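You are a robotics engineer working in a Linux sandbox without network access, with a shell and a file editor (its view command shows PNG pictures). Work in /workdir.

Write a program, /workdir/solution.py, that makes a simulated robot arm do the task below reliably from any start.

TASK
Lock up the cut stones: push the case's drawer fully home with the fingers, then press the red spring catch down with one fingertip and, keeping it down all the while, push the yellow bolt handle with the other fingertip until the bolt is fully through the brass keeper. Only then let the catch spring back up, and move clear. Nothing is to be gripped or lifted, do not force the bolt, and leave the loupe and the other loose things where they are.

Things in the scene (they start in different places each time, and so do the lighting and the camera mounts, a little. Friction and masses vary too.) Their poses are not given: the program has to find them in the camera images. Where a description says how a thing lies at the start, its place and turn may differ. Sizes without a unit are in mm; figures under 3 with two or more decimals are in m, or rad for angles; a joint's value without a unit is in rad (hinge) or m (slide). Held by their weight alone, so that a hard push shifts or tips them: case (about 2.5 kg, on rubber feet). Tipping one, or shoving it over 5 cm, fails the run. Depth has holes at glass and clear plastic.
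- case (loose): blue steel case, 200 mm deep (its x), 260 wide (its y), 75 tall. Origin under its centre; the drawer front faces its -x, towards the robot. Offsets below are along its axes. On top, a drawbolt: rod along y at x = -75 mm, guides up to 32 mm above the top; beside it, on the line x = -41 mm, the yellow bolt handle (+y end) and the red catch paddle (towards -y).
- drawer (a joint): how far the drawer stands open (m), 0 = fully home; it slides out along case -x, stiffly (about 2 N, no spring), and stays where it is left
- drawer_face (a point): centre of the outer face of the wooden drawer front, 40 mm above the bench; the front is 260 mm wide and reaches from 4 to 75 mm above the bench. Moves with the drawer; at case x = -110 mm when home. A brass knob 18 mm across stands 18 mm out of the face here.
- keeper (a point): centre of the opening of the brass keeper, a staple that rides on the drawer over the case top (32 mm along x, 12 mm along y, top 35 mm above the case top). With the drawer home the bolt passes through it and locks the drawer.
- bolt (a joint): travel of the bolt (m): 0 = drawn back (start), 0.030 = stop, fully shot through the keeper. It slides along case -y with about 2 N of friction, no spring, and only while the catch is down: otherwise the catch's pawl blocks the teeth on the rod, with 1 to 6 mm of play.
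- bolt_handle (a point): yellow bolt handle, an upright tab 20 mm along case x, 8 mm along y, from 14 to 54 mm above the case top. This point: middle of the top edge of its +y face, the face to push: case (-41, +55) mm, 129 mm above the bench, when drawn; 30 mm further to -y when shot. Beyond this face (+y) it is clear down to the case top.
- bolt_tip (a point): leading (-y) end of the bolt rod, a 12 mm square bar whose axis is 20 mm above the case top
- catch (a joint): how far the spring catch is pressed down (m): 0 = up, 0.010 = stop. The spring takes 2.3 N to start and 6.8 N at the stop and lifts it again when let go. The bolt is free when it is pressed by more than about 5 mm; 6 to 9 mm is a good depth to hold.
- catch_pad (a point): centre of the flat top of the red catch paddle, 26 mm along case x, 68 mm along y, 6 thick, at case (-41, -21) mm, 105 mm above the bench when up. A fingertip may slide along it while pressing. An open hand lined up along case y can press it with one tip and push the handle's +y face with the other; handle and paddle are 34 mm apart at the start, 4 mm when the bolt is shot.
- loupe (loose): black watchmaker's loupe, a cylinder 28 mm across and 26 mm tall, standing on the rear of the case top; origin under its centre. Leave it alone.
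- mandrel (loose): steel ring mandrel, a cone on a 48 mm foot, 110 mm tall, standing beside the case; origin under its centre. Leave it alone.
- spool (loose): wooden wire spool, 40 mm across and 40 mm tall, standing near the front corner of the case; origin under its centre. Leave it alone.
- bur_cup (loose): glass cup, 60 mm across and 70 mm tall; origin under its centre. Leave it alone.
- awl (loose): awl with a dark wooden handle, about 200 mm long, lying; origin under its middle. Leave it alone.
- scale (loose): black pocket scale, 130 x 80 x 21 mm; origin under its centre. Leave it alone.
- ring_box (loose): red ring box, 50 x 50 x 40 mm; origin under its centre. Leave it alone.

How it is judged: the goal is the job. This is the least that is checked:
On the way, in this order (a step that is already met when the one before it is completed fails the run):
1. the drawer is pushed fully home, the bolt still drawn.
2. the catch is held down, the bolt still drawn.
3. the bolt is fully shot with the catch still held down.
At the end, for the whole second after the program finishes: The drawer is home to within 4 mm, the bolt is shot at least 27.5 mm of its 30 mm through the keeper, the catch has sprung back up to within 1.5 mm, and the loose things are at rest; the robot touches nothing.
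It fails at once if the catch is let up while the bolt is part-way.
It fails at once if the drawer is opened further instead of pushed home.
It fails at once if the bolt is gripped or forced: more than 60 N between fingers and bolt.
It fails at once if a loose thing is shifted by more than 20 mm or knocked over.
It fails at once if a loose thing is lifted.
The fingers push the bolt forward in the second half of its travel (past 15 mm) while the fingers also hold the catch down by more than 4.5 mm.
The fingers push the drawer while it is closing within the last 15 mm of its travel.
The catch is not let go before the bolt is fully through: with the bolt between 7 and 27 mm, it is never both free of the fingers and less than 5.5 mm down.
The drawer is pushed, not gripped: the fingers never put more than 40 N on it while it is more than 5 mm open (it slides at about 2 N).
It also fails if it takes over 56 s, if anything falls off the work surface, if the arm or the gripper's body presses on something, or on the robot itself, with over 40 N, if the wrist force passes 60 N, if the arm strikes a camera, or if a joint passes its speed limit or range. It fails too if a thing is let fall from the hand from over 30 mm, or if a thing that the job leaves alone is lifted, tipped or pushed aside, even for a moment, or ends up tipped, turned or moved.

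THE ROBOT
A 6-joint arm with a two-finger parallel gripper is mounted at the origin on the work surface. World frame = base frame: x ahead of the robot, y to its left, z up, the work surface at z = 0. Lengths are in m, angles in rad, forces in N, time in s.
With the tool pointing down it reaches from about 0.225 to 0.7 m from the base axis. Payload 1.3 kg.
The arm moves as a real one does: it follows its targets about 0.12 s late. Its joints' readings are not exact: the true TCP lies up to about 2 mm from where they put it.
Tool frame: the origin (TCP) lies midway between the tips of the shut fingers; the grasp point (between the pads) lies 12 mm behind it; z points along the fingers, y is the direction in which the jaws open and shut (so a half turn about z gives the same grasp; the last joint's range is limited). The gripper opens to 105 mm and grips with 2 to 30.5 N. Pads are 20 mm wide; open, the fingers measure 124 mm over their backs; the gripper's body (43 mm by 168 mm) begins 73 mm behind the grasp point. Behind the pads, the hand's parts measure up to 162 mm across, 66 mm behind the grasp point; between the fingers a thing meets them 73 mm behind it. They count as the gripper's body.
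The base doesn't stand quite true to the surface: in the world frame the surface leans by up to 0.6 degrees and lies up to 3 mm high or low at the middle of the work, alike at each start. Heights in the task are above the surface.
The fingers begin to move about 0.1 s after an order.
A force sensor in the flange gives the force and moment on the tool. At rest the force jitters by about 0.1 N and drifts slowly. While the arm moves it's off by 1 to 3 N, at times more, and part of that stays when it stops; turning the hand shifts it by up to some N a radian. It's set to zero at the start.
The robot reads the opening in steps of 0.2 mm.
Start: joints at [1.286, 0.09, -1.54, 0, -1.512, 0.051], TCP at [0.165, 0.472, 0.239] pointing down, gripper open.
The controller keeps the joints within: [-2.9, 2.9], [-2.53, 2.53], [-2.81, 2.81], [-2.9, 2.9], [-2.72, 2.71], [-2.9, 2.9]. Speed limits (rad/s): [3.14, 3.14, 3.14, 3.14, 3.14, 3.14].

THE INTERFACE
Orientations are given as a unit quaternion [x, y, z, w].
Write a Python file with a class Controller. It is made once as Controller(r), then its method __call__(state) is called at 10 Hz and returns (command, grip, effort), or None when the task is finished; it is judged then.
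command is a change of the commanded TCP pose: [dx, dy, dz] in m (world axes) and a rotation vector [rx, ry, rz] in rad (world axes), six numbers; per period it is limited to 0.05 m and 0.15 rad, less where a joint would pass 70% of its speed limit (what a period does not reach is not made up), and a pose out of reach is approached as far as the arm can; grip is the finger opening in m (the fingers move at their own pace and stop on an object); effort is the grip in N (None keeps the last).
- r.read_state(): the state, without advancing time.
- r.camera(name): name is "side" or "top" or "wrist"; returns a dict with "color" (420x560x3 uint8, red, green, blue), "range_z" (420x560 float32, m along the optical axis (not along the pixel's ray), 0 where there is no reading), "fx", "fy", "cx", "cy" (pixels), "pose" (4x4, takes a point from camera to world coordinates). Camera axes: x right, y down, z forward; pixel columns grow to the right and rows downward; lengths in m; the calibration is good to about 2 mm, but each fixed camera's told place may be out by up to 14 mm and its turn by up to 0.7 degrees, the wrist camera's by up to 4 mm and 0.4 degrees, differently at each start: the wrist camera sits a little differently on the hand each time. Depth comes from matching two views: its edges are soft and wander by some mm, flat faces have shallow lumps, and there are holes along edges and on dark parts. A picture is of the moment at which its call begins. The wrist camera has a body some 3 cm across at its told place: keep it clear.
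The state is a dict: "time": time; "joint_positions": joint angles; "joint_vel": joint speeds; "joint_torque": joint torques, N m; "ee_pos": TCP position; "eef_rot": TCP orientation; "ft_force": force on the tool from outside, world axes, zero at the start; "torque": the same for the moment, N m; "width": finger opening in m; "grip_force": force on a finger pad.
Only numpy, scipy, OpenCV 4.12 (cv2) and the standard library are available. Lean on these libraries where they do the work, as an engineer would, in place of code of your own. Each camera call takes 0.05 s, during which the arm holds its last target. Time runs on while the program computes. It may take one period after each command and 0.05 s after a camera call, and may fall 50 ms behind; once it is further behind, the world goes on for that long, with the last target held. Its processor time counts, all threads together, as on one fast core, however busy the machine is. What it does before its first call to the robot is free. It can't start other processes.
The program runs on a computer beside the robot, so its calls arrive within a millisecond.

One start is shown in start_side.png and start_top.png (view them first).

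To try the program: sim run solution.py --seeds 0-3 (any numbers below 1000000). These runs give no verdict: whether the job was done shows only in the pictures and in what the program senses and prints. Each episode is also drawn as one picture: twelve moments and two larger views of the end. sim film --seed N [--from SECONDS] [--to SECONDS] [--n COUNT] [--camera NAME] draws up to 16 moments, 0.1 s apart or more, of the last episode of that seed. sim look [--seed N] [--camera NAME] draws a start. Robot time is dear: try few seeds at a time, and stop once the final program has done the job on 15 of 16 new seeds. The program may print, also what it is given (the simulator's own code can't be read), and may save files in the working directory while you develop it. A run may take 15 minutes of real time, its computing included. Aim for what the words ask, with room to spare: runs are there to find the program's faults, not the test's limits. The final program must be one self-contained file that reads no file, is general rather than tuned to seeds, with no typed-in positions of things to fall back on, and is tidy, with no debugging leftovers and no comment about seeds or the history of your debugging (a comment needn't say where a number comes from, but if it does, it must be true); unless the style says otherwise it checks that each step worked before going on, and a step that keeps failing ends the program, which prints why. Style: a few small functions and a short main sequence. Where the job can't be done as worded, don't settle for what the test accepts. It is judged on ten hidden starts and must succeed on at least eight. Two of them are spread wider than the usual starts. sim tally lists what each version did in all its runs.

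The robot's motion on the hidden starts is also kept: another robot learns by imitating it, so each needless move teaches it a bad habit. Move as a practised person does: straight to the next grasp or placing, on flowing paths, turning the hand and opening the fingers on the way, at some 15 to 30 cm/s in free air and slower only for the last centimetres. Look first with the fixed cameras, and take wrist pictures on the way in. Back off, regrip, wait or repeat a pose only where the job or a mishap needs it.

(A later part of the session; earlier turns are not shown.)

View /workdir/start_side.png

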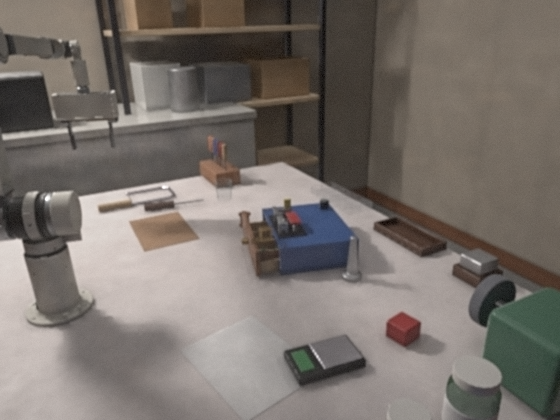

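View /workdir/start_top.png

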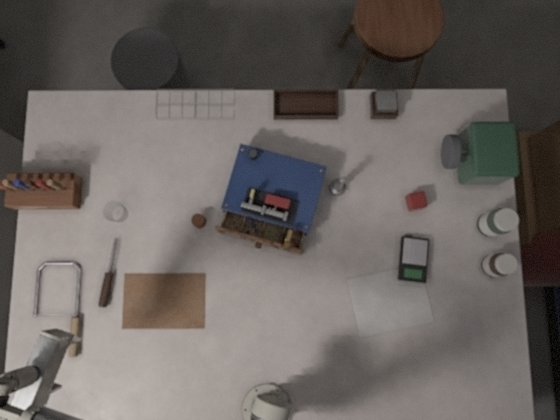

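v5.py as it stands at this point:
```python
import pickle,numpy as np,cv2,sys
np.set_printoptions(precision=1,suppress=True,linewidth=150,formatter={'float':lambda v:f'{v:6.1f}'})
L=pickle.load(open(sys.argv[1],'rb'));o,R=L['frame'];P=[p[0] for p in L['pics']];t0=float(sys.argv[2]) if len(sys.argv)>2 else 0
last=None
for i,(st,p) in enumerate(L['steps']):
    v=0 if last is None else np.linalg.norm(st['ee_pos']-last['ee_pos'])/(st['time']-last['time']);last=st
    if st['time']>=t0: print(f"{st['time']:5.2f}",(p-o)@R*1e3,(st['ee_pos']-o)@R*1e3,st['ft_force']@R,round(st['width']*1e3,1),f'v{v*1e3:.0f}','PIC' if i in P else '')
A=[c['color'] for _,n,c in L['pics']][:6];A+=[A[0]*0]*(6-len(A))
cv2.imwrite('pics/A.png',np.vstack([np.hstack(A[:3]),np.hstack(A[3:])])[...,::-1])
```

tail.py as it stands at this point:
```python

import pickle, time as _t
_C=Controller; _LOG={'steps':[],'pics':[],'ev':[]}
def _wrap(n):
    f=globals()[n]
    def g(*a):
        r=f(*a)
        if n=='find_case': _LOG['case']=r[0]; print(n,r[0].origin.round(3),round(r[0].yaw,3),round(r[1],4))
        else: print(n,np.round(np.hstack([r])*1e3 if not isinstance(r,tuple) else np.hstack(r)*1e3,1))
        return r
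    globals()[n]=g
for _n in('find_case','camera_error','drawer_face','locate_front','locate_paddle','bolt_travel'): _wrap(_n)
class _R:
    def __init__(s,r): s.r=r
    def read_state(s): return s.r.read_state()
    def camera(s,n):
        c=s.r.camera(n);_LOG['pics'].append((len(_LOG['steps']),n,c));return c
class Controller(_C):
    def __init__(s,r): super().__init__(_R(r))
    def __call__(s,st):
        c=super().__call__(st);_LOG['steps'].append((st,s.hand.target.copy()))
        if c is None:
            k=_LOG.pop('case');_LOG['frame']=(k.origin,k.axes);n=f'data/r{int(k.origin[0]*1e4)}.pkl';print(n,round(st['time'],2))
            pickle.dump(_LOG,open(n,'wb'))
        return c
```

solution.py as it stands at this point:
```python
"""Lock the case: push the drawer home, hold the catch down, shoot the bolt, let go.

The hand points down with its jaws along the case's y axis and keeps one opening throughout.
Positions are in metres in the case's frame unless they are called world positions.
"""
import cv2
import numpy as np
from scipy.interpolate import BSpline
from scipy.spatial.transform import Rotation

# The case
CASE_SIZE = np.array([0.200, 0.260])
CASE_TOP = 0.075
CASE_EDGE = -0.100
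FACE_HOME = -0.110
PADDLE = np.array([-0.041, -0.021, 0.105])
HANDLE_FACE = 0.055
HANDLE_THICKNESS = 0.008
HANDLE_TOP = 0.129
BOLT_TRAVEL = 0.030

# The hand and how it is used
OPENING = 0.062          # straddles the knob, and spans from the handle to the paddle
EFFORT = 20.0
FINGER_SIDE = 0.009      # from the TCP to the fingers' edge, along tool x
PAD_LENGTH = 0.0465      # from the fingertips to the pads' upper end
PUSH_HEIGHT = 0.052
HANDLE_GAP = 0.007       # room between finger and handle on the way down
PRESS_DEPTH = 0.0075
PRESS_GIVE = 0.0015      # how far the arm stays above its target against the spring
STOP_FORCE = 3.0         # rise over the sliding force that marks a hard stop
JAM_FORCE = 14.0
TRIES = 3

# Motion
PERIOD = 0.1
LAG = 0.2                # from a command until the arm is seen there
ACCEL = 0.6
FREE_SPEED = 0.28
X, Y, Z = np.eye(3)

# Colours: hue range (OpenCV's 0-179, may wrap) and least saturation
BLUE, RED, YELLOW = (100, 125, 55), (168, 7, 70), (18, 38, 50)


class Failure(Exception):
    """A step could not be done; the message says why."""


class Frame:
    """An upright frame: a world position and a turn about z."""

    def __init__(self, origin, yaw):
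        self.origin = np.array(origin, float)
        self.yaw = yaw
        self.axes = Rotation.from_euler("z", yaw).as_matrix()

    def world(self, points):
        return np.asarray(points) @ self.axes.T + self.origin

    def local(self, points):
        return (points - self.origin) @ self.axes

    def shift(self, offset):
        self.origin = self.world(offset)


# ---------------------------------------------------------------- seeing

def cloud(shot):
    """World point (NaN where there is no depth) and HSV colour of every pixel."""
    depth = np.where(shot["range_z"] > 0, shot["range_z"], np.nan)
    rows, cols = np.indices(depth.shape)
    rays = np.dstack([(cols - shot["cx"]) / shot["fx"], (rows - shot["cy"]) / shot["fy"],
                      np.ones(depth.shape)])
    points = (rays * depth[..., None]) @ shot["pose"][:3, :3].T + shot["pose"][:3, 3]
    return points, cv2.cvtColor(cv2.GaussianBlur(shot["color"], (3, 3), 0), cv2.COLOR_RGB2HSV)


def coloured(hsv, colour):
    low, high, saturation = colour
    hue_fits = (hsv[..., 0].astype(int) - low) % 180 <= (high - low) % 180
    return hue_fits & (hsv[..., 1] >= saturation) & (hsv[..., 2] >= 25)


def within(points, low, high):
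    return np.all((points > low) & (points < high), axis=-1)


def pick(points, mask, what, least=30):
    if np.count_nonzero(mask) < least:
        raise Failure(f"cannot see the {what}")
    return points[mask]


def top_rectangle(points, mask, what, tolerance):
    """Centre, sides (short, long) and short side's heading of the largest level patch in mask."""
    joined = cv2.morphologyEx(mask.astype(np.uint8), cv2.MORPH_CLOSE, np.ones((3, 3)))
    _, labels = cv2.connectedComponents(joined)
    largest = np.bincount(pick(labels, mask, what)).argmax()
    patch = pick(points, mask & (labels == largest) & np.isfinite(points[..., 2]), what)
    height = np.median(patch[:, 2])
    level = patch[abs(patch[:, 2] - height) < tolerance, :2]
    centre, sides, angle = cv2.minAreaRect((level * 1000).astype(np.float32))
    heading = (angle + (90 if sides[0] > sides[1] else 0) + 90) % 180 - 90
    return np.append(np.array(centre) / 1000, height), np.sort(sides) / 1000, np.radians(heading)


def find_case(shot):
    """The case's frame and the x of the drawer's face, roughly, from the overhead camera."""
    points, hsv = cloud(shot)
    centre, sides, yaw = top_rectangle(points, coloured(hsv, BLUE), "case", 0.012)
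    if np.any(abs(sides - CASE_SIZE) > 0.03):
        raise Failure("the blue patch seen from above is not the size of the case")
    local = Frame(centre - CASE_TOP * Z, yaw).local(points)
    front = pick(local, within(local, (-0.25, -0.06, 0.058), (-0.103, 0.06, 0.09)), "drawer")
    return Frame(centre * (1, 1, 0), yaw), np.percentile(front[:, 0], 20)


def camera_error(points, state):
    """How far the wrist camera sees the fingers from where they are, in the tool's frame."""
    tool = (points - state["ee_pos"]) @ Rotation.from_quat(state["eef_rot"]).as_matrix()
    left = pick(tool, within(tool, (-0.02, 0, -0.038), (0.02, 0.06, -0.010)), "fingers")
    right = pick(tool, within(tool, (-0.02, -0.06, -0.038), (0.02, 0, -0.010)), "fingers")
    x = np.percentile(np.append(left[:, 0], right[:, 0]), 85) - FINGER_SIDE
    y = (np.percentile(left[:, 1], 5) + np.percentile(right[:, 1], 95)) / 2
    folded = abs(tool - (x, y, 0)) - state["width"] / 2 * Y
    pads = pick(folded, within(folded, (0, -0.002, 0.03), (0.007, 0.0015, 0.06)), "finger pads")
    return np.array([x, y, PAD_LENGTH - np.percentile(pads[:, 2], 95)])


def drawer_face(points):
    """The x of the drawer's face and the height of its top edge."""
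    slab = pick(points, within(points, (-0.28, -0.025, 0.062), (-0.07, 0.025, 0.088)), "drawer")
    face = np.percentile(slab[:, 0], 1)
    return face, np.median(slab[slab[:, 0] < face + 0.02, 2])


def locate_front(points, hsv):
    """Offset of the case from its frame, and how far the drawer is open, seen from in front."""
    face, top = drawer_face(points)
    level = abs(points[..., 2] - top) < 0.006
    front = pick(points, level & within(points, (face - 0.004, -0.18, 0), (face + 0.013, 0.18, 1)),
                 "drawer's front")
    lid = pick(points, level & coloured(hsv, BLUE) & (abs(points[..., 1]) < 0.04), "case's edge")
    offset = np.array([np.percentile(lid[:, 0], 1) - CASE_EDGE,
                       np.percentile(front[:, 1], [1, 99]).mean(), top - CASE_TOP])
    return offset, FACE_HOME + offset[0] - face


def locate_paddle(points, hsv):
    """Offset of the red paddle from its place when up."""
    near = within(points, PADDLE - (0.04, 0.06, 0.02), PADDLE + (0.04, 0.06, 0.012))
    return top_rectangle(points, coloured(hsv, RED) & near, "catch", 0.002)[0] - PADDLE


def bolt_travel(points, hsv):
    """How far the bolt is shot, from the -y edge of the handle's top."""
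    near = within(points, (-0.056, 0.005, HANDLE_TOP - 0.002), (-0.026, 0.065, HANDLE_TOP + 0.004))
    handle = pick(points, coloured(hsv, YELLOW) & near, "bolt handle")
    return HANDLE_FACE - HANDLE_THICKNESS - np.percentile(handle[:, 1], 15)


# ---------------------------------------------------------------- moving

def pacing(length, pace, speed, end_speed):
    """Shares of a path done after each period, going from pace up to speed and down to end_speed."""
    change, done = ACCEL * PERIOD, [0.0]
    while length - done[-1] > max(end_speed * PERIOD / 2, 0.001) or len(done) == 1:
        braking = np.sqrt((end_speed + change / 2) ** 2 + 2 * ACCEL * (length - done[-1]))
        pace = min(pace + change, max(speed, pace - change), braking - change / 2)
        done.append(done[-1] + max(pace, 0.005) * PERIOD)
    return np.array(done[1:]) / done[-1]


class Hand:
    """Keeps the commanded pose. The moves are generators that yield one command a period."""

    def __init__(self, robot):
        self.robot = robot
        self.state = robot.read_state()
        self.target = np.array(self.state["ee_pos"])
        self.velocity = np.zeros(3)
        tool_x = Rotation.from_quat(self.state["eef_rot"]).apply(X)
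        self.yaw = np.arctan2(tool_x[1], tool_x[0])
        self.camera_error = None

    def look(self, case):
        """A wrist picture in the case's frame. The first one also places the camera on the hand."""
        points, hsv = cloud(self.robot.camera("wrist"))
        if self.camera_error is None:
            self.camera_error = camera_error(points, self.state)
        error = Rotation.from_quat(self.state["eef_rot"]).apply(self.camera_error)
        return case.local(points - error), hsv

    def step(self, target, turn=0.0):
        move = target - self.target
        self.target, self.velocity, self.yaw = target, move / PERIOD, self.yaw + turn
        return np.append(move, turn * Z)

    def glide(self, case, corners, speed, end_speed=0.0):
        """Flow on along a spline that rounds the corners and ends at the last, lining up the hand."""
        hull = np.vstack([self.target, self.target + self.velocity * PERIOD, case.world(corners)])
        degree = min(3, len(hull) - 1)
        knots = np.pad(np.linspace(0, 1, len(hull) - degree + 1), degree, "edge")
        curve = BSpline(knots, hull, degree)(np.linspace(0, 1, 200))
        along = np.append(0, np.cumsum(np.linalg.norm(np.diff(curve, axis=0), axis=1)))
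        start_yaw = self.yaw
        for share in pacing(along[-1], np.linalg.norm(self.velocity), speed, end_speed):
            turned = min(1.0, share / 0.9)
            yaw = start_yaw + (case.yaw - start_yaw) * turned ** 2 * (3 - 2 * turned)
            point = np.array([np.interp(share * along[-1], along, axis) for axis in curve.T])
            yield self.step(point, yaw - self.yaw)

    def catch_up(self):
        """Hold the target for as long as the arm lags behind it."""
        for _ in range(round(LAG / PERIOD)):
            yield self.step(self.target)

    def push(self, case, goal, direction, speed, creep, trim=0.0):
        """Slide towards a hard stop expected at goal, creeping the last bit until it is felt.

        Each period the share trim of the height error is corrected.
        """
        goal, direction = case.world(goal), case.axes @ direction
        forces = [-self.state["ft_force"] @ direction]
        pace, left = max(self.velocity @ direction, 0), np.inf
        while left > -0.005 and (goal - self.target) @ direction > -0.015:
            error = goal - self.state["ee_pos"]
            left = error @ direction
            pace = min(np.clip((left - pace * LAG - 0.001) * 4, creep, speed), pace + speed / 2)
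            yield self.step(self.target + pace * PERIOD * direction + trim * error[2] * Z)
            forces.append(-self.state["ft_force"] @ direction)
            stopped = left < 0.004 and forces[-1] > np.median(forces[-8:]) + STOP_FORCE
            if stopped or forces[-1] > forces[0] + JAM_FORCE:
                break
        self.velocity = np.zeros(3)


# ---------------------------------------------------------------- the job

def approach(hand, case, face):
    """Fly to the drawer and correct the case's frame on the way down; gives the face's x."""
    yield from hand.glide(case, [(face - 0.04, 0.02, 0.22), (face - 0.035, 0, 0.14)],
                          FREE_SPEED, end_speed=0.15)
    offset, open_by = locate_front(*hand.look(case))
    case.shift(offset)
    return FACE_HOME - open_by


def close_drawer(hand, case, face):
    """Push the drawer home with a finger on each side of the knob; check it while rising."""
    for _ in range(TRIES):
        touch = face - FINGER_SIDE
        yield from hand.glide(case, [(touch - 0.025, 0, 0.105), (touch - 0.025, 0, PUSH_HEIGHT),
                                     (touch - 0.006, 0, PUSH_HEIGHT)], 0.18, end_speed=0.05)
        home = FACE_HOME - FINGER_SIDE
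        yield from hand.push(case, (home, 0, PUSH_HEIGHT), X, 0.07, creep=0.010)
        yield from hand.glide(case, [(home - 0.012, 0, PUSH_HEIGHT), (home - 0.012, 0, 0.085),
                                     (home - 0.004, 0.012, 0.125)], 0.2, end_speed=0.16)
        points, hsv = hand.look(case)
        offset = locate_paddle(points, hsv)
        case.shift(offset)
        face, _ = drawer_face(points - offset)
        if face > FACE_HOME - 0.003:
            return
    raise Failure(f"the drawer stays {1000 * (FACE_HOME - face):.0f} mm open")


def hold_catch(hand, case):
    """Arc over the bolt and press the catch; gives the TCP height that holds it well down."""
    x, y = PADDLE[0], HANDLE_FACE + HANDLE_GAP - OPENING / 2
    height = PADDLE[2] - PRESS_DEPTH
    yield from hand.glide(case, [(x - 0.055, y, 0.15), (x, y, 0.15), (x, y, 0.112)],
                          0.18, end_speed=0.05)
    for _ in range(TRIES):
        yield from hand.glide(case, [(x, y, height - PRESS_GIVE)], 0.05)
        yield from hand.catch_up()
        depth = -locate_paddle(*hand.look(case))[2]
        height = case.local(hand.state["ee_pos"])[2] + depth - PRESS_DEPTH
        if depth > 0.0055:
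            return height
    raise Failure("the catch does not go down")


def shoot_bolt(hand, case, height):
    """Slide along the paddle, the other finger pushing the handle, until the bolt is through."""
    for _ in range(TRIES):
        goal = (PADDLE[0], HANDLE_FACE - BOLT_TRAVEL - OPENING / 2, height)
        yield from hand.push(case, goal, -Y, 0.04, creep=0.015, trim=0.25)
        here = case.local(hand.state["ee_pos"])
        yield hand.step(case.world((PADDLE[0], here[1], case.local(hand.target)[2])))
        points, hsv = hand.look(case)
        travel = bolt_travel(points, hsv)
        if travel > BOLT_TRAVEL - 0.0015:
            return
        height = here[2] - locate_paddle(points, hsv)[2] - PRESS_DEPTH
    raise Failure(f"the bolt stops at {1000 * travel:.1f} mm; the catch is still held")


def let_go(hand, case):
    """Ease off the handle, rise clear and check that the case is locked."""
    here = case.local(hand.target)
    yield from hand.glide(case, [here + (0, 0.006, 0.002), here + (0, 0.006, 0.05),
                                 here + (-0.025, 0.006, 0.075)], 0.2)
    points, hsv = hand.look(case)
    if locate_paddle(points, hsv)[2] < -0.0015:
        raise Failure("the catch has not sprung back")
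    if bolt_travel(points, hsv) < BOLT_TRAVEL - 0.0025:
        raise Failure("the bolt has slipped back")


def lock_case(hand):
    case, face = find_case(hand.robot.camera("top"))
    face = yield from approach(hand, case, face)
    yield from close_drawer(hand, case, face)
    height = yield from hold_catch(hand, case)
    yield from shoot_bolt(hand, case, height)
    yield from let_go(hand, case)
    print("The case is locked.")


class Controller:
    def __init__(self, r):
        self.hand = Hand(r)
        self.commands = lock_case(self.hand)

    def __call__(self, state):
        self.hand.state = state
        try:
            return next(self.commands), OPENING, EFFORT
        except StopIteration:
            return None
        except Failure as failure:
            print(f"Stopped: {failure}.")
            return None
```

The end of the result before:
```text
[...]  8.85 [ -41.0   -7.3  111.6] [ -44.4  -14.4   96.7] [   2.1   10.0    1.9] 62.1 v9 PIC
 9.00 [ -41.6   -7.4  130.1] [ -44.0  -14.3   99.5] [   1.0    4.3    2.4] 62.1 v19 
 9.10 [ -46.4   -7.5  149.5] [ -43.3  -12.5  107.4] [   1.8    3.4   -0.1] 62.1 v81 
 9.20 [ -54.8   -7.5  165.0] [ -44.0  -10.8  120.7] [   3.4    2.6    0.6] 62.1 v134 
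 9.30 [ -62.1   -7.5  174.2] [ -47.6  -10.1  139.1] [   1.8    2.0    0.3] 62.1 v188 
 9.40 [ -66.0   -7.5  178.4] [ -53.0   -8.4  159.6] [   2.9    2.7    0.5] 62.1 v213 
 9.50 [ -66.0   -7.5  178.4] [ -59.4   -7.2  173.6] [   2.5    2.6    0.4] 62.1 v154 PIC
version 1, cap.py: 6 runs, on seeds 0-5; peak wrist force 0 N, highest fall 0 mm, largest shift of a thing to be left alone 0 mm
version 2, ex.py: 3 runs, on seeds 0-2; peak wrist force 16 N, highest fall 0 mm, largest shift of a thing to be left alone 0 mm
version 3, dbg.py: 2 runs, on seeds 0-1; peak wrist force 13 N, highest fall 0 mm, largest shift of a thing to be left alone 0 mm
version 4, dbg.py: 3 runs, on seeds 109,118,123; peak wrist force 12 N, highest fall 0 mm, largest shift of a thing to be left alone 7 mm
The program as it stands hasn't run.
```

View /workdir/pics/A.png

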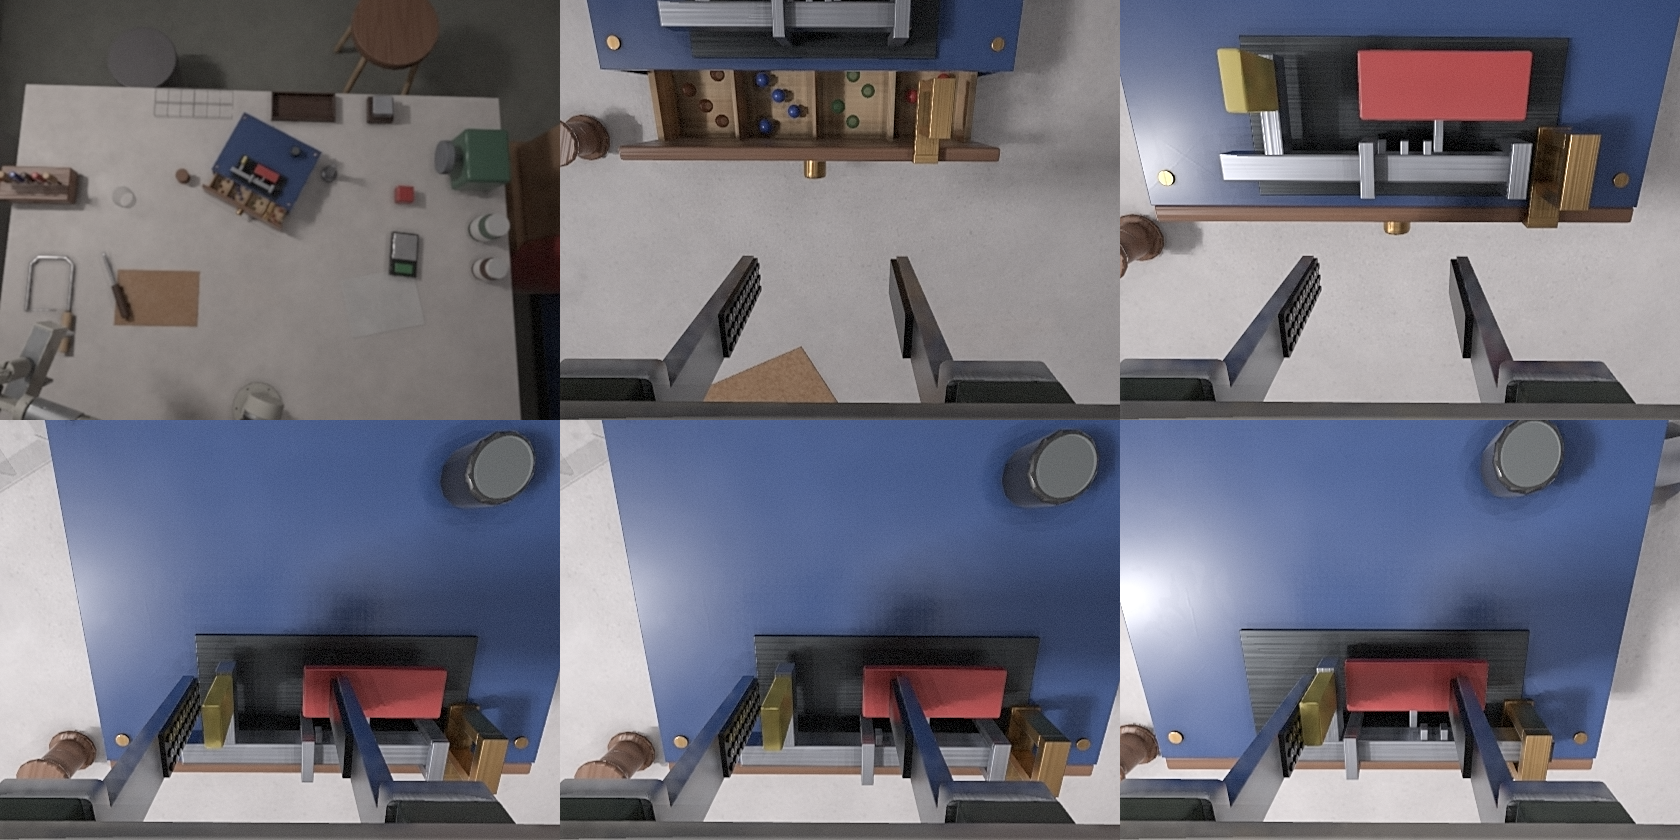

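```bash
cd /workdir; python3 - <<'E'
s=open('solution.py').read()
def rep(a,b):
    global s
    assert s.count(a)==1,a
    s=s.replace(a,b)
def between(a,b,new):
    global s
    i=s.index(a);j=s.index(b,i);s=s[:i]+new+s[j:]
between("The hand points down","Positions are",'''The open hand points down with its jaws along the case's y axis. For the bolt the arm stays still
and the jaws narrow: one fingertip pushes the handle while the other slides along the catch the
opposite way, so their drags on the loose case nearly cancel.
''')
between("OPENING =","TRIES =",'''OPENING = 0.100          # spans from beyond the handle to the far end of the paddle
EFFORT = 12.0
FINGER_SIDE = 0.009      # from the TCP to the fingers' edge, along tool x
PAD_LENGTH = 0.0465      # from the fingertips to the pads' upper end
HANDLE_GAP = 0.007       # room between finger and handle on the way down
LANE = HANDLE_FACE + HANDLE_GAP - OPENING / 2   # the TCP's y for the whole job
PUSH_HEIGHT = 0.052
PRESS_DEPTH = 0.007
PRESS_GIVE = 0.002       # how far the arm stays above its target against the spring
STOP_FORCE = 2.5         # rise over the sliding force that marks a hard stop
JAM_FORCE = 7.0
''')
rep("(0.02, 0.06, -0.010)","(0.02, 0.07, -0.010)")
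rep("(-0.02, -0.06, -0.038)","(-0.02, -0.07, -0.038)")
between("def bolt_travel","# ------",'''def locate_latch(points, hsv):
    """How far the catch is down, and how far the bolt is shot, measured from the paddle."""
    paddle = locate_paddle(points, hsv)
    points = points - paddle * (1, 1, 0)
    near = within(points, (-0.056, 0.005, HANDLE_TOP - 0.002), (-0.026, 0.065, HANDLE_TOP + 0.004))
    handle = pick(points, coloured(hsv, YELLOW) & near, "bolt handle")
    return -paddle[2], HANDLE_FACE - HANDLE_THICKNESS - np.percentile(handle[:, 1], 15)


''')
rep("        self.camera_error = None\n","        self.opening = OPENING\n        self.camera_error = None\n")
rep('''    def look(self''','''    def place(self, case):
        return case.local(self.state["ee_pos"])

    def look(self''')
rep('''    def glide(''','''    def narrow(self, distance):
        """Move each finger inwards by distance while the arm holds still."""
        self.opening -= 2 * distance
        return self.step(self.target)

    def glide(''')
between("    def push(","# ------",'''    def push(self, direction, remaining, advance, speed, creep):
        """Push along a world direction to a hard stop, creeping the last bit until it is felt.

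        remaining() is the expected way to the stop; advance(distance) makes one command.
        """
        forces = [-self.state["ft_force"] @ direction]
        pace = speed
        while remaining() > -0.002:
            pace = np.clip((remaining() - pace * LAG - 0.001) * 4, creep, speed)
            yield advance(pace * PERIOD)
            forces.append(-self.state["ft_force"] @ direction)
            stopped = remaining() < 0.002 and forces[-1] > np.median(forces[-8:]) + STOP_FORCE
            jammed = min(forces[-2:]) > forces[0] + JAM_FORCE
            if stopped or jammed or len(forces) > 35:
                break
        self.velocity = np.zeros(3)


''')
between("def approach","def lock_case",'''def approach(hand, case, face):
    """Fly to the drawer and correct the case's frame on the way down; gives the face's x."""
    yield from hand.glide(case, [(face - 0.04, LANE + 0.02, 0.22), (face - 0.035, LANE, 0.14)],
                          FREE_SPEED, end_speed=0.15)
    offset, open_by = locate_front(*hand.look(case))
    case.shift(offset)
    return FACE_HOME - open_by


def close_drawer(hand, case, face):
    """Push the drawer home with a finger on each side of the knob; check it while rising."""
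    home, inwards = FACE_HOME - FINGER_SIDE, case.axes @ X
    for _ in range(TRIES):
        touch = face - FINGER_SIDE
        yield from hand.glide(case, [(touch - 0.025, LANE, 0.105), (touch - 0.025, LANE, PUSH_HEIGHT),
                                     (touch - 0.006, LANE, PUSH_HEIGHT)], 0.18, end_speed=0.05)
        yield from hand.push(inwards, lambda: home - hand.place(case)[0],
                             lambda way: hand.step(hand.target + way * inwards), 0.07, creep=0.010)
        yield from hand.glide(case, [(home - 0.012, LANE, PUSH_HEIGHT), (home - 0.012, LANE, 0.085),
                                     (home - 0.004, LANE, 0.125)], 0.2, end_speed=0.16)
        points, hsv = hand.look(case)
        offset = locate_paddle(points, hsv)
        case.shift(offset)
        face, _ = drawer_face(points - offset)
        if face > FACE_HOME - 0.003:
            return
    raise Failure(f"the drawer stays {1000 * (FACE_HOME - face):.0f} mm open")


def hold_catch(hand, case):
    """Arc over the bolt and press the catch until it is seen to be well down."""
    x, height = PADDLE[0], PADDLE[2] - PRESS_DEPTH - PRESS_GIVE
    yield from hand.glide(case, [(x - 0.055, LANE, 0.15), (x, LANE, 0.15), (x, LANE, 0.112)],
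                          0.18, end_speed=0.05)
    for _ in range(TRIES):
        yield from hand.glide(case, [(x, LANE, height)], 0.05)
        yield from hand.catch_up()
        depth = -locate_paddle(*hand.look(case))[2]
        if depth > 0.005:
            return
        height -= PRESS_DEPTH - depth
    raise Failure("the catch does not go down")


def shoot_bolt(hand, case):
    """With the catch held, push the handle with the other finger until the bolt is through."""
    def finger():
        return hand.place(case)[1] + hand.state["width"] / 2

    stop = HANDLE_FACE - BOLT_TRAVEL
    for _ in range(TRIES):
        yield from hand.push(case.axes @ -Y, lambda: finger() - stop, hand.narrow, 0.04, creep=0.010)
        hand.opening = hand.state["width"]
        yield hand.step(hand.target)
        depth, travel = locate_latch(*hand.look(case))
        if travel > BOLT_TRAVEL - 0.0015:
            return
        stop = finger() - (BOLT_TRAVEL - travel)
        yield hand.step(hand.target - max(PRESS_DEPTH - depth, 0) * Z)
    raise Failure(f"the bolt stops at {1000 * travel:.1f} mm; the catch is still held")


def let_go(hand, case):
    """Ease the finger off the handle, rise clear and check that the case is locked."""
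    hand.opening += 2 * HANDLE_GAP
    x = PADDLE[0]
    yield from hand.glide(case, [(x, LANE, 0.15), (x - 0.025, LANE, 0.18)], 0.2)
    depth, travel = locate_latch(*hand.look(case))
    if depth > 0.0015:
        raise Failure("the catch has not sprung back")
    if travel < BOLT_TRAVEL - 0.0025:
        raise Failure("the bolt has slipped back")


''')
rep("    height = yield from hold_catch(hand, case)\n    yield from shoot_bolt(hand, case, height)","    yield from hold_catch(hand, case)\n    yield from shoot_bolt(hand, case)")
rep("next(self.commands), OPENING, EFFORT","next(self.commands), self.hand.opening, EFFORT")
open('solution.py','w').write(s)
E
sed -i "s/'bolt_travel')/'locate_latch')/" tail.py; sed -i "s/f'v{v/round(st['grip_force'],1),f'v{v/" v5.py; rm data/r*; cat solution.py tail.py > dbg.py; sim run dbg.py --seeds 109,118; for f in data/r*; do python3 v5.py $f 4.4; done; sim tally | tail -2
```

View /workdir/pics/A.png

```text
seed 109: ran (10.1 s)
  peaks (forces smoothed over 0.04 s; joint_speed as a share of its limit): {'wrist_N': 7.75, 'joint_speed': 0.25}
  printed:
    find_case [ 0.695 -0.032  0.   ] -0.466 -0.1572
    camera_error [ 1.7  3.5 -0.3]
    drawer_face [-161.8   76.2]
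    locate_front [-3.9 21.8  1.2 47.9]
    locate_paddle [-0.8 -0.6  0.6]
    drawer_face [-110.7   74.8]
    locate_paddle [ 0.1 -0.  -5.8]
    locate_paddle [ 0.   0.2 -8.5]
    locate_latch [ 8.5 28.7]
    locate_paddle [ 0.7 -0.2 -0.5]
    locate_latch [ 0.5 28.6]
    The case is locked.
    data/r7001.pkl 8.75
seed 118: ran (9.5 s)
  peaks (forces smoothed over 0.04 s; joint_speed as a share of its limit): {'wrist_N': 8.09, 'joint_speed': 0.28}
  printed:
    find_case [0.552 0.189 0.   ] 0.05 -0.1538
    camera_error [ 1.3 -1.4  1.1]
    drawer_face [-155.2   76.9]
    locate_front [ 0.4 -0.3  1.9 45.6]
    locate_paddle [-0.2 -1.1  0.1]
    drawer_face [-111.3   75.3]
    locate_paddle [ 0.2 -0.1 -6.3]
    locate_paddle [ 0.4 -0.2 -8.6]
    locate_latch [ 8.6 28.8]
    locate_paddle [0.3 0.2 0.2]
    locate_latch [-0.2 29.2]
    The case is locked.
    data/r5522.pkl 8.15
seed 109 drawn, picture: /workdir/pics/film_16_109.png
seed 118 drawn, picture: /workdir/pics/film_16_118.png
2 run
 4.45 [ -99.2   12.5  147.8] [-122.5   13.9  124.8] [  -0.6   -0.3   -1.2] 100.0 0.0 v168 
 4.55 [ -81.3   12.2  149.1] [-115.4   13.7  139.4] [  -2.0   -1.4   -0.5] 100.0 0.0 v163 
 4.65 [ -63.5   12.1  147.4] [-100.1   13.9  149.9] [  -0.2    0.5    0.9] 100.0 0.0 v185 
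 4.75 [ -48.4   12.0  138.2] [ -82.8   13.5  152.5] [  -1.5    0.5    0.2] 100.0 0.0 v175 
 4.85 [ -41.9   12.0  122.8] [ -65.5   13.3  150.5] [  -1.8   -0.9    0.4] 100.0 0.0 v175 
 4.95 [ -41.0   12.0  112.0] [ -51.0   13.1  142.1] [   1.0   -1.5    0.8] 100.0 0.0 v167 
 5.05 [ -40.7   12.0  107.2] [ -43.7   12.8  128.1] [   0.2   -0.9   -0.4] 100.0 0.0 v158 
 5.15 [ -40.6   12.0  102.4] [ -40.2   13.1  117.9] [   0.5   -0.5    0.6] 100.0 0.0 v108 
 5.25 [ -40.8   12.0   97.6] [ -39.6   13.0  111.0] [  -0.2   -1.0    0.7] 100.0 0.0 v69 
 5.35 [ -41.0   12.0   96.0] [ -39.8   12.7  105.1] [   0.5   -1.0    0.6] 100.0 0.0 v58 
 5.45 [ -41.0   12.0   96.0] [ -39.8   12.7  101.1] [  -1.0   -0.9    3.2] 100.0 1.8 v41 
 5.55 [ -41.0   12.0   96.0] [ -39.8   12.7   99.1] [  -0.3   -0.2    4.7] 100.0 2.2 v20 
 5.65 [ -41.0   12.0   96.0] [ -39.8   12.7   98.4] [  -0.2   -0.2    5.1] 100.0 2.3 v7 PIC
 5.80 [ -41.0   12.0   96.0] [ -39.9   12.7   97.9] [   0.6    0.3    5.5] 100.0 2.4 v4 
 5.90 [ -41.0   12.0   96.0] [ -39.8    9.7   96.9] [   1.1   -6.7    5.5] 93.3 2.6 v31 
 6.00 [ -41.0   12.0   96.0] [ -39.9    9.4   96.8] [  -0.1   -3.9    5.3] 85.6 3.7 v3 
 6.10 [ -41.0   12.0   96.0] [ -39.9    9.5   96.7] [   0.4   -4.3    4.9] 77.6 3.7 v1 
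 6.20 [ -41.0   12.0   96.0] [ -39.9    9.8   96.7] [   1.4   -4.3    5.0] 69.6 3.8 v3 
 6.30 [ -41.0   12.0   96.0] [ -40.0   10.0   96.6] [   2.5   -4.3    4.9] 61.5 3.8 v2 
 6.40 [ -41.0   12.0   96.0] [ -40.1   10.2   96.6] [   2.3   -4.2    5.0] 53.7 3.8 v2 
 6.50 [ -41.0   12.0   96.0] [ -40.1   10.3   96.5] [   2.2   -4.7    5.1] 47.7 3.8 v1 
 6.60 [ -41.0   12.0   96.0] [ -40.1   10.4   96.5] [   2.3   -4.3    5.0] 43.0 3.8 v1 
 6.70 [ -41.0   12.0   96.0] [ -40.2   10.4   96.5] [   2.2   -4.5    4.9] 39.8 3.8 v1 
 6.80 [ -41.0   12.0   96.0] [ -40.2   10.5   96.5] [   2.0   -4.4    5.2] 37.2 3.8 v0 
 6.90 [ -41.0   12.0   96.0] [ -40.2   10.5   96.5] [   1.7   -4.5    5.1] 35.2 3.8 v0 
 7.00 [ -41.0   12.0   96.0] [ -40.2   10.5   96.5] [   2.1   -4.2    4.9] 33.3 3.8 v0 
 7.10 [ -41.0   12.0   96.0] [ -40.2   10.5   96.5] [   2.0   -4.4    5.1] 31.2 3.8 v0 
 7.20 [ -41.0   12.0   96.0] [ -40.2   10.5   96.5] [   2.3   -4.4    4.8] 29.2 3.8 v0 
 7.30 [ -41.0   12.0   96.0] [ -40.3   11.2   96.5] [   4.2   -0.0    5.1] 27.3 5.9 v7 
 7.40 [ -41.2   12.0  102.0] [ -40.3   12.1   96.5] [   4.6    3.5    4.6] 25.2 7.9 v9 PIC
 7.55 [ -42.2   12.0  113.9] [ -40.6   12.5   96.5] [   3.8    3.8    5.6] 27.1 2.8 v3 
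 7.65 [ -45.1   12.0  131.6] [ -43.0   11.8   98.0] [   1.6    3.6    3.5] 38.0 2.4 v29 
 7.75 [ -50.3   12.0  150.8] [ -45.8   10.2  106.9] [  -0.3   -0.9   -1.4] 41.0 0.0 v94 
 7.85 [ -57.0   12.0  166.5] [ -49.1    9.5  122.7] [   0.6   -0.2   -1.5] 41.3 0.0 v161 
 7.95 [ -62.9   12.0  175.9] [ -53.2    9.8  141.6] [   0.6   -1.2    0.1] 41.3 0.0 v194 
 8.05 [ -66.0   12.0  180.0] [ -58.7   10.1  158.0] [  -0.5   -1.5    0.0] 41.3 0.0 v173 
 8.15 [ -66.0   12.0  180.0] [ -63.0   10.9  171.0] [  -0.5   -0.6    0.0] 41.3 0.0 v136 PIC
 4.40 [-123.3   12.6   53.8] [-119.2   12.6   51.7] [  -3.5    2.2   -0.5] 100.0 2.4 v5 
 4.50 [-128.4   12.6   64.9] [-119.2   12.6   51.7] [  -4.9    2.3   -0.1] 100.0 2.9 v0 
 4.60 [-128.5   12.6   83.5] [-119.9   12.2   54.2] [   2.7    2.5   -1.1] 100.0 0.0 v26 
 4.70 [-125.9   12.6  104.0] [-124.4   11.6   64.9] [  -0.0    2.5   -1.2] 100.0 0.0 v116 
 4.80 [-122.2   12.6  124.4] [-127.7   10.7   80.6] [   1.7    3.8   -0.7] 100.0 0.0 v161 
 4.90 [-114.9   12.5  140.5] [-126.3   11.6  100.5] [   1.1    3.3   -0.6] 100.0 0.0 v200 PIC
 5.05 [ -98.8   12.3  147.6] [-121.7   13.2  125.2] [   1.9    3.4   -1.3] 100.0 0.0 v167 
 5.15 [ -80.9   12.1  149.0] [-114.7   13.2  140.8] [   0.3    3.1    1.8] 100.0 0.0 v171 
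 5.25 [ -63.1   12.0  147.3] [ -99.7   13.7  151.7] [   1.6    2.1    0.3] 100.0 0.0 v185 
 5.35 [ -48.2   12.0  137.9] [ -82.3   13.4  154.3] [   0.7    1.7    0.9] 100.0 0.0 v175 
 5.45 [ -41.9   12.0  122.7] [ -64.7   13.2  152.2] [   2.1    3.8    1.1] 100.0 0.0 v177 
 5.55 [ -41.0   12.0  112.0] [ -50.5   12.9  143.7] [   1.1    2.9    0.0] 100.0 0.0 v166 
 5.65 [ -40.7   12.0  107.2] [ -43.3   12.4  129.3] [   0.7    1.7    0.5] 100.0 0.0 v161 
 5.75 [ -40.6   12.0  102.4] [ -40.3   12.8  118.5] [   2.2    2.1   -1.0] 100.0 0.0 v112 
 5.85 [ -40.8   12.0   97.6] [ -39.8   12.9  111.6] [   2.6    2.0   -0.0] 100.0 0.0 v69 
 5.95 [ -41.0   12.0   96.0] [ -39.9   12.8  105.6] [   1.1    3.3    0.1] 100.0 0.0 v60 
 6.05 [ -41.0   12.0   96.0] [ -40.0   12.7  101.3] [   1.1    2.2    2.8] 100.0 1.5 v44 
 6.15 [ -41.0   12.0   96.0] [ -40.1   12.7   99.5] [   0.7    2.5    3.9] 100.0 1.9 v18 
 6.25 [ -41.0   12.0   96.0] [ -40.1   12.7   98.8] [   1.0    2.8    4.2] 100.0 2.1 v7 PIC
 6.40 [ -41.0   12.0   96.0] [ -40.1   12.7   98.1] [   2.2    3.3    4.5] 100.0 2.2 v5 
 6.50 [ -41.0   12.0   96.0] [ -40.0   10.5   96.8] [   0.5   -1.2    5.2] 93.3 2.5 v25 
 6.60 [ -41.0   12.0   96.0] [ -40.0   10.1   96.5] [   1.0    0.1    6.0] 85.6 3.6 v5 
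 6.70 [ -41.0   12.0   96.0] [ -40.0   10.1   96.5] [   1.1   -0.3    5.6] 77.6 3.6 v0 
 6.80 [ -41.0   12.0   96.0] [ -40.0   10.1   96.5] [   1.2   -0.2    5.1] 69.6 3.6 v0 
 6.90 [ -41.0   12.0   96.0] [ -40.0   10.1   96.4] [   1.4   -0.3    5.4] 61.5 3.6 v0 
 7.00 [ -41.0   12.0   96.0] [ -40.0   10.2   96.4] [   1.8   -0.0    5.9] 53.7 3.7 v1 
 7.10 [ -41.0   12.0   96.0] [ -40.0   10.2   96.4] [   1.9   -0.3    5.6] 47.7 3.6 v0 
 7.20 [ -41.0   12.0   96.0] [ -40.0   10.2   96.4] [   1.8   -0.6    5.4] 43.0 3.6 v0 
 7.30 [ -41.0   12.0   96.0] [ -40.0   10.2   96.4] [   1.9   -0.5    5.2] 39.8 3.6 v0 
 7.40 [ -41.0   12.0   96.0] [ -40.0   10.2   96.4] [   2.3   -0.4    5.4] 37.4 3.6 v0 
 7.50 [ -41.0   12.0   96.0] [ -40.0   10.2   96.3] [   2.1   -0.3    6.3] 35.3 3.6 v1 
 7.60 [ -41.0   12.0   96.0] [ -40.0   10.2   96.3] [   2.0   -0.8    6.1] 33.3 3.6 v0 
 7.70 [ -41.0   12.0   96.0] [ -40.0   10.2   96.3] [   2.2   -0.8    6.0] 31.4 3.6 v0 
 7.80 [ -41.0   12.0   96.0] [ -40.0   10.5   96.3] [   3.6    1.5    5.0] 29.4 4.7 v3 
 7.90 [ -41.0   12.0   96.0] [ -40.0   11.4   96.3] [   4.4    5.3    4.1] 27.5 6.6 v9 
 8.00 [ -41.2   12.0  102.0] [ -40.1   12.3   96.3] [   5.2    7.9    4.3] 25.4 8.0 v9 PIC
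 8.15 [ -42.2   12.0  113.9] [ -40.4   12.5   96.4] [   3.9    6.3    4.9] 27.3 2.6 v3 
 8.25 [ -45.1   12.0  131.6] [ -42.3   11.4   97.8] [   3.2    5.0    3.4] 38.1 2.2 v27 
 8.35 [ -50.3   12.0  150.8] [ -44.7    9.6  105.8] [   2.8    3.3   -1.1] 41.1 0.0 v86 
 8.45 [ -57.0   12.0  166.5] [ -47.5    9.0  122.1] [   2.2    2.5    0.4] 41.5 0.0 v165 
 8.55 [ -62.9   12.0  175.9] [ -51.0   10.3  144.3] [   2.3    3.9    0.1] 41.5 0.0 v226 
 8.65 [ -66.0   12.0  180.0] [ -56.2   11.6  163.5] [   2.0    1.6    0.2] 41.5 0.0 v199 
 8.75 [ -66.0   12.0  180.0] [ -60.5   12.9  177.2] [   2.2    1.9    1.0] 41.5 0.0 v145 PIC
version 5, dbg.py: 2 runs, on seeds 109,118; peak wrist force 8 N, highest fall 0 mm, largest shift of a thing to be left alone 0 mm
The program as it stands hasn't run.
```

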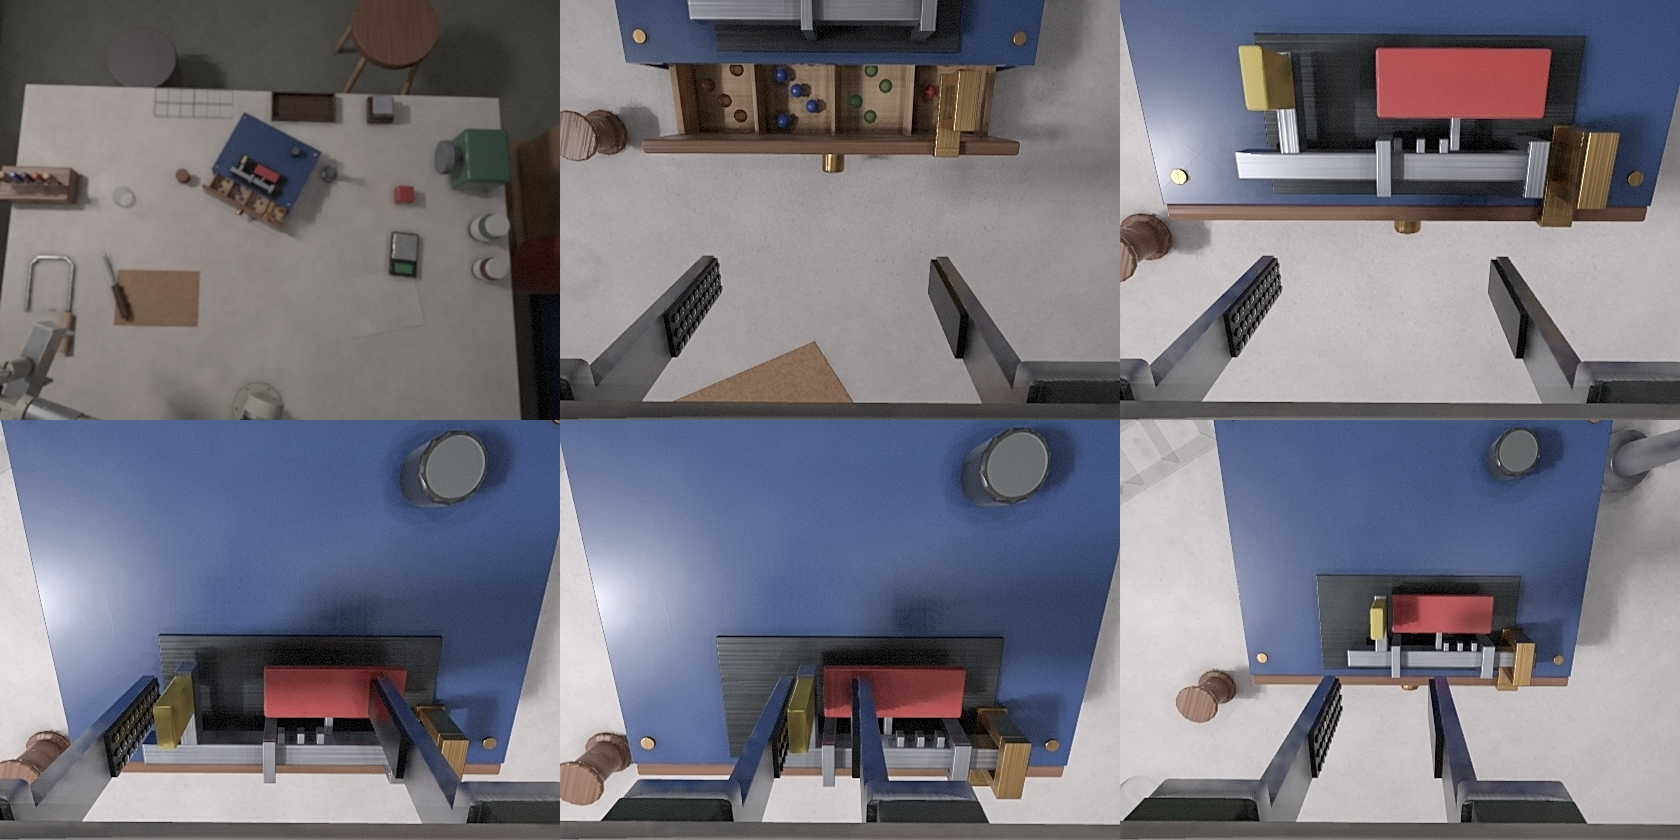

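```bash
cd /workdir; cat > v6.py <<'E'
import pickle,glob,numpy as np,sys
from solution import *
np.set_printoptions(precision=1,suppress=True)
for f in sys.argv[1:]:
    L=pickle.load(open(f,'rb'));o,R=L['frame'];out=[]
    for k,(i,n,c) in enumerate(L['pics'][1:]):
        st=L['steps'][i][0];p,h=cloud(c)
        if k==0: e=camera_error(p,st);continue
        p=(p-Rotation.from_quat(st['eef_rot']).apply(e)-o)@R
        p-=locate_paddle(p,h)*(1,1,0)
        m=coloured(h,YELLOW)&within(p,(-.056,.005,.127),(-.026,.065,.133))
        out+=[m.sum(),47-np.percentile(p[m][:,1],[2,5,15])*1e3]
    print(f,*out)
E
python3 v6.py data/r*
```

```text
data/r5522.pkl 1471 [ 0.7  0.6 -0. ] 1047 [ 0.6  0.4 -0.4] 926 [29.7 29.5 28.8] 347 [30.1 29.9 29.2]
data/r7001.pkl 1483 [ 0.4  0.2 -0.4] 925 [ 0.  -0.2 -1. ] 851 [29.8 29.5 28.7] 324 [29.4 29.2 28.6]
```

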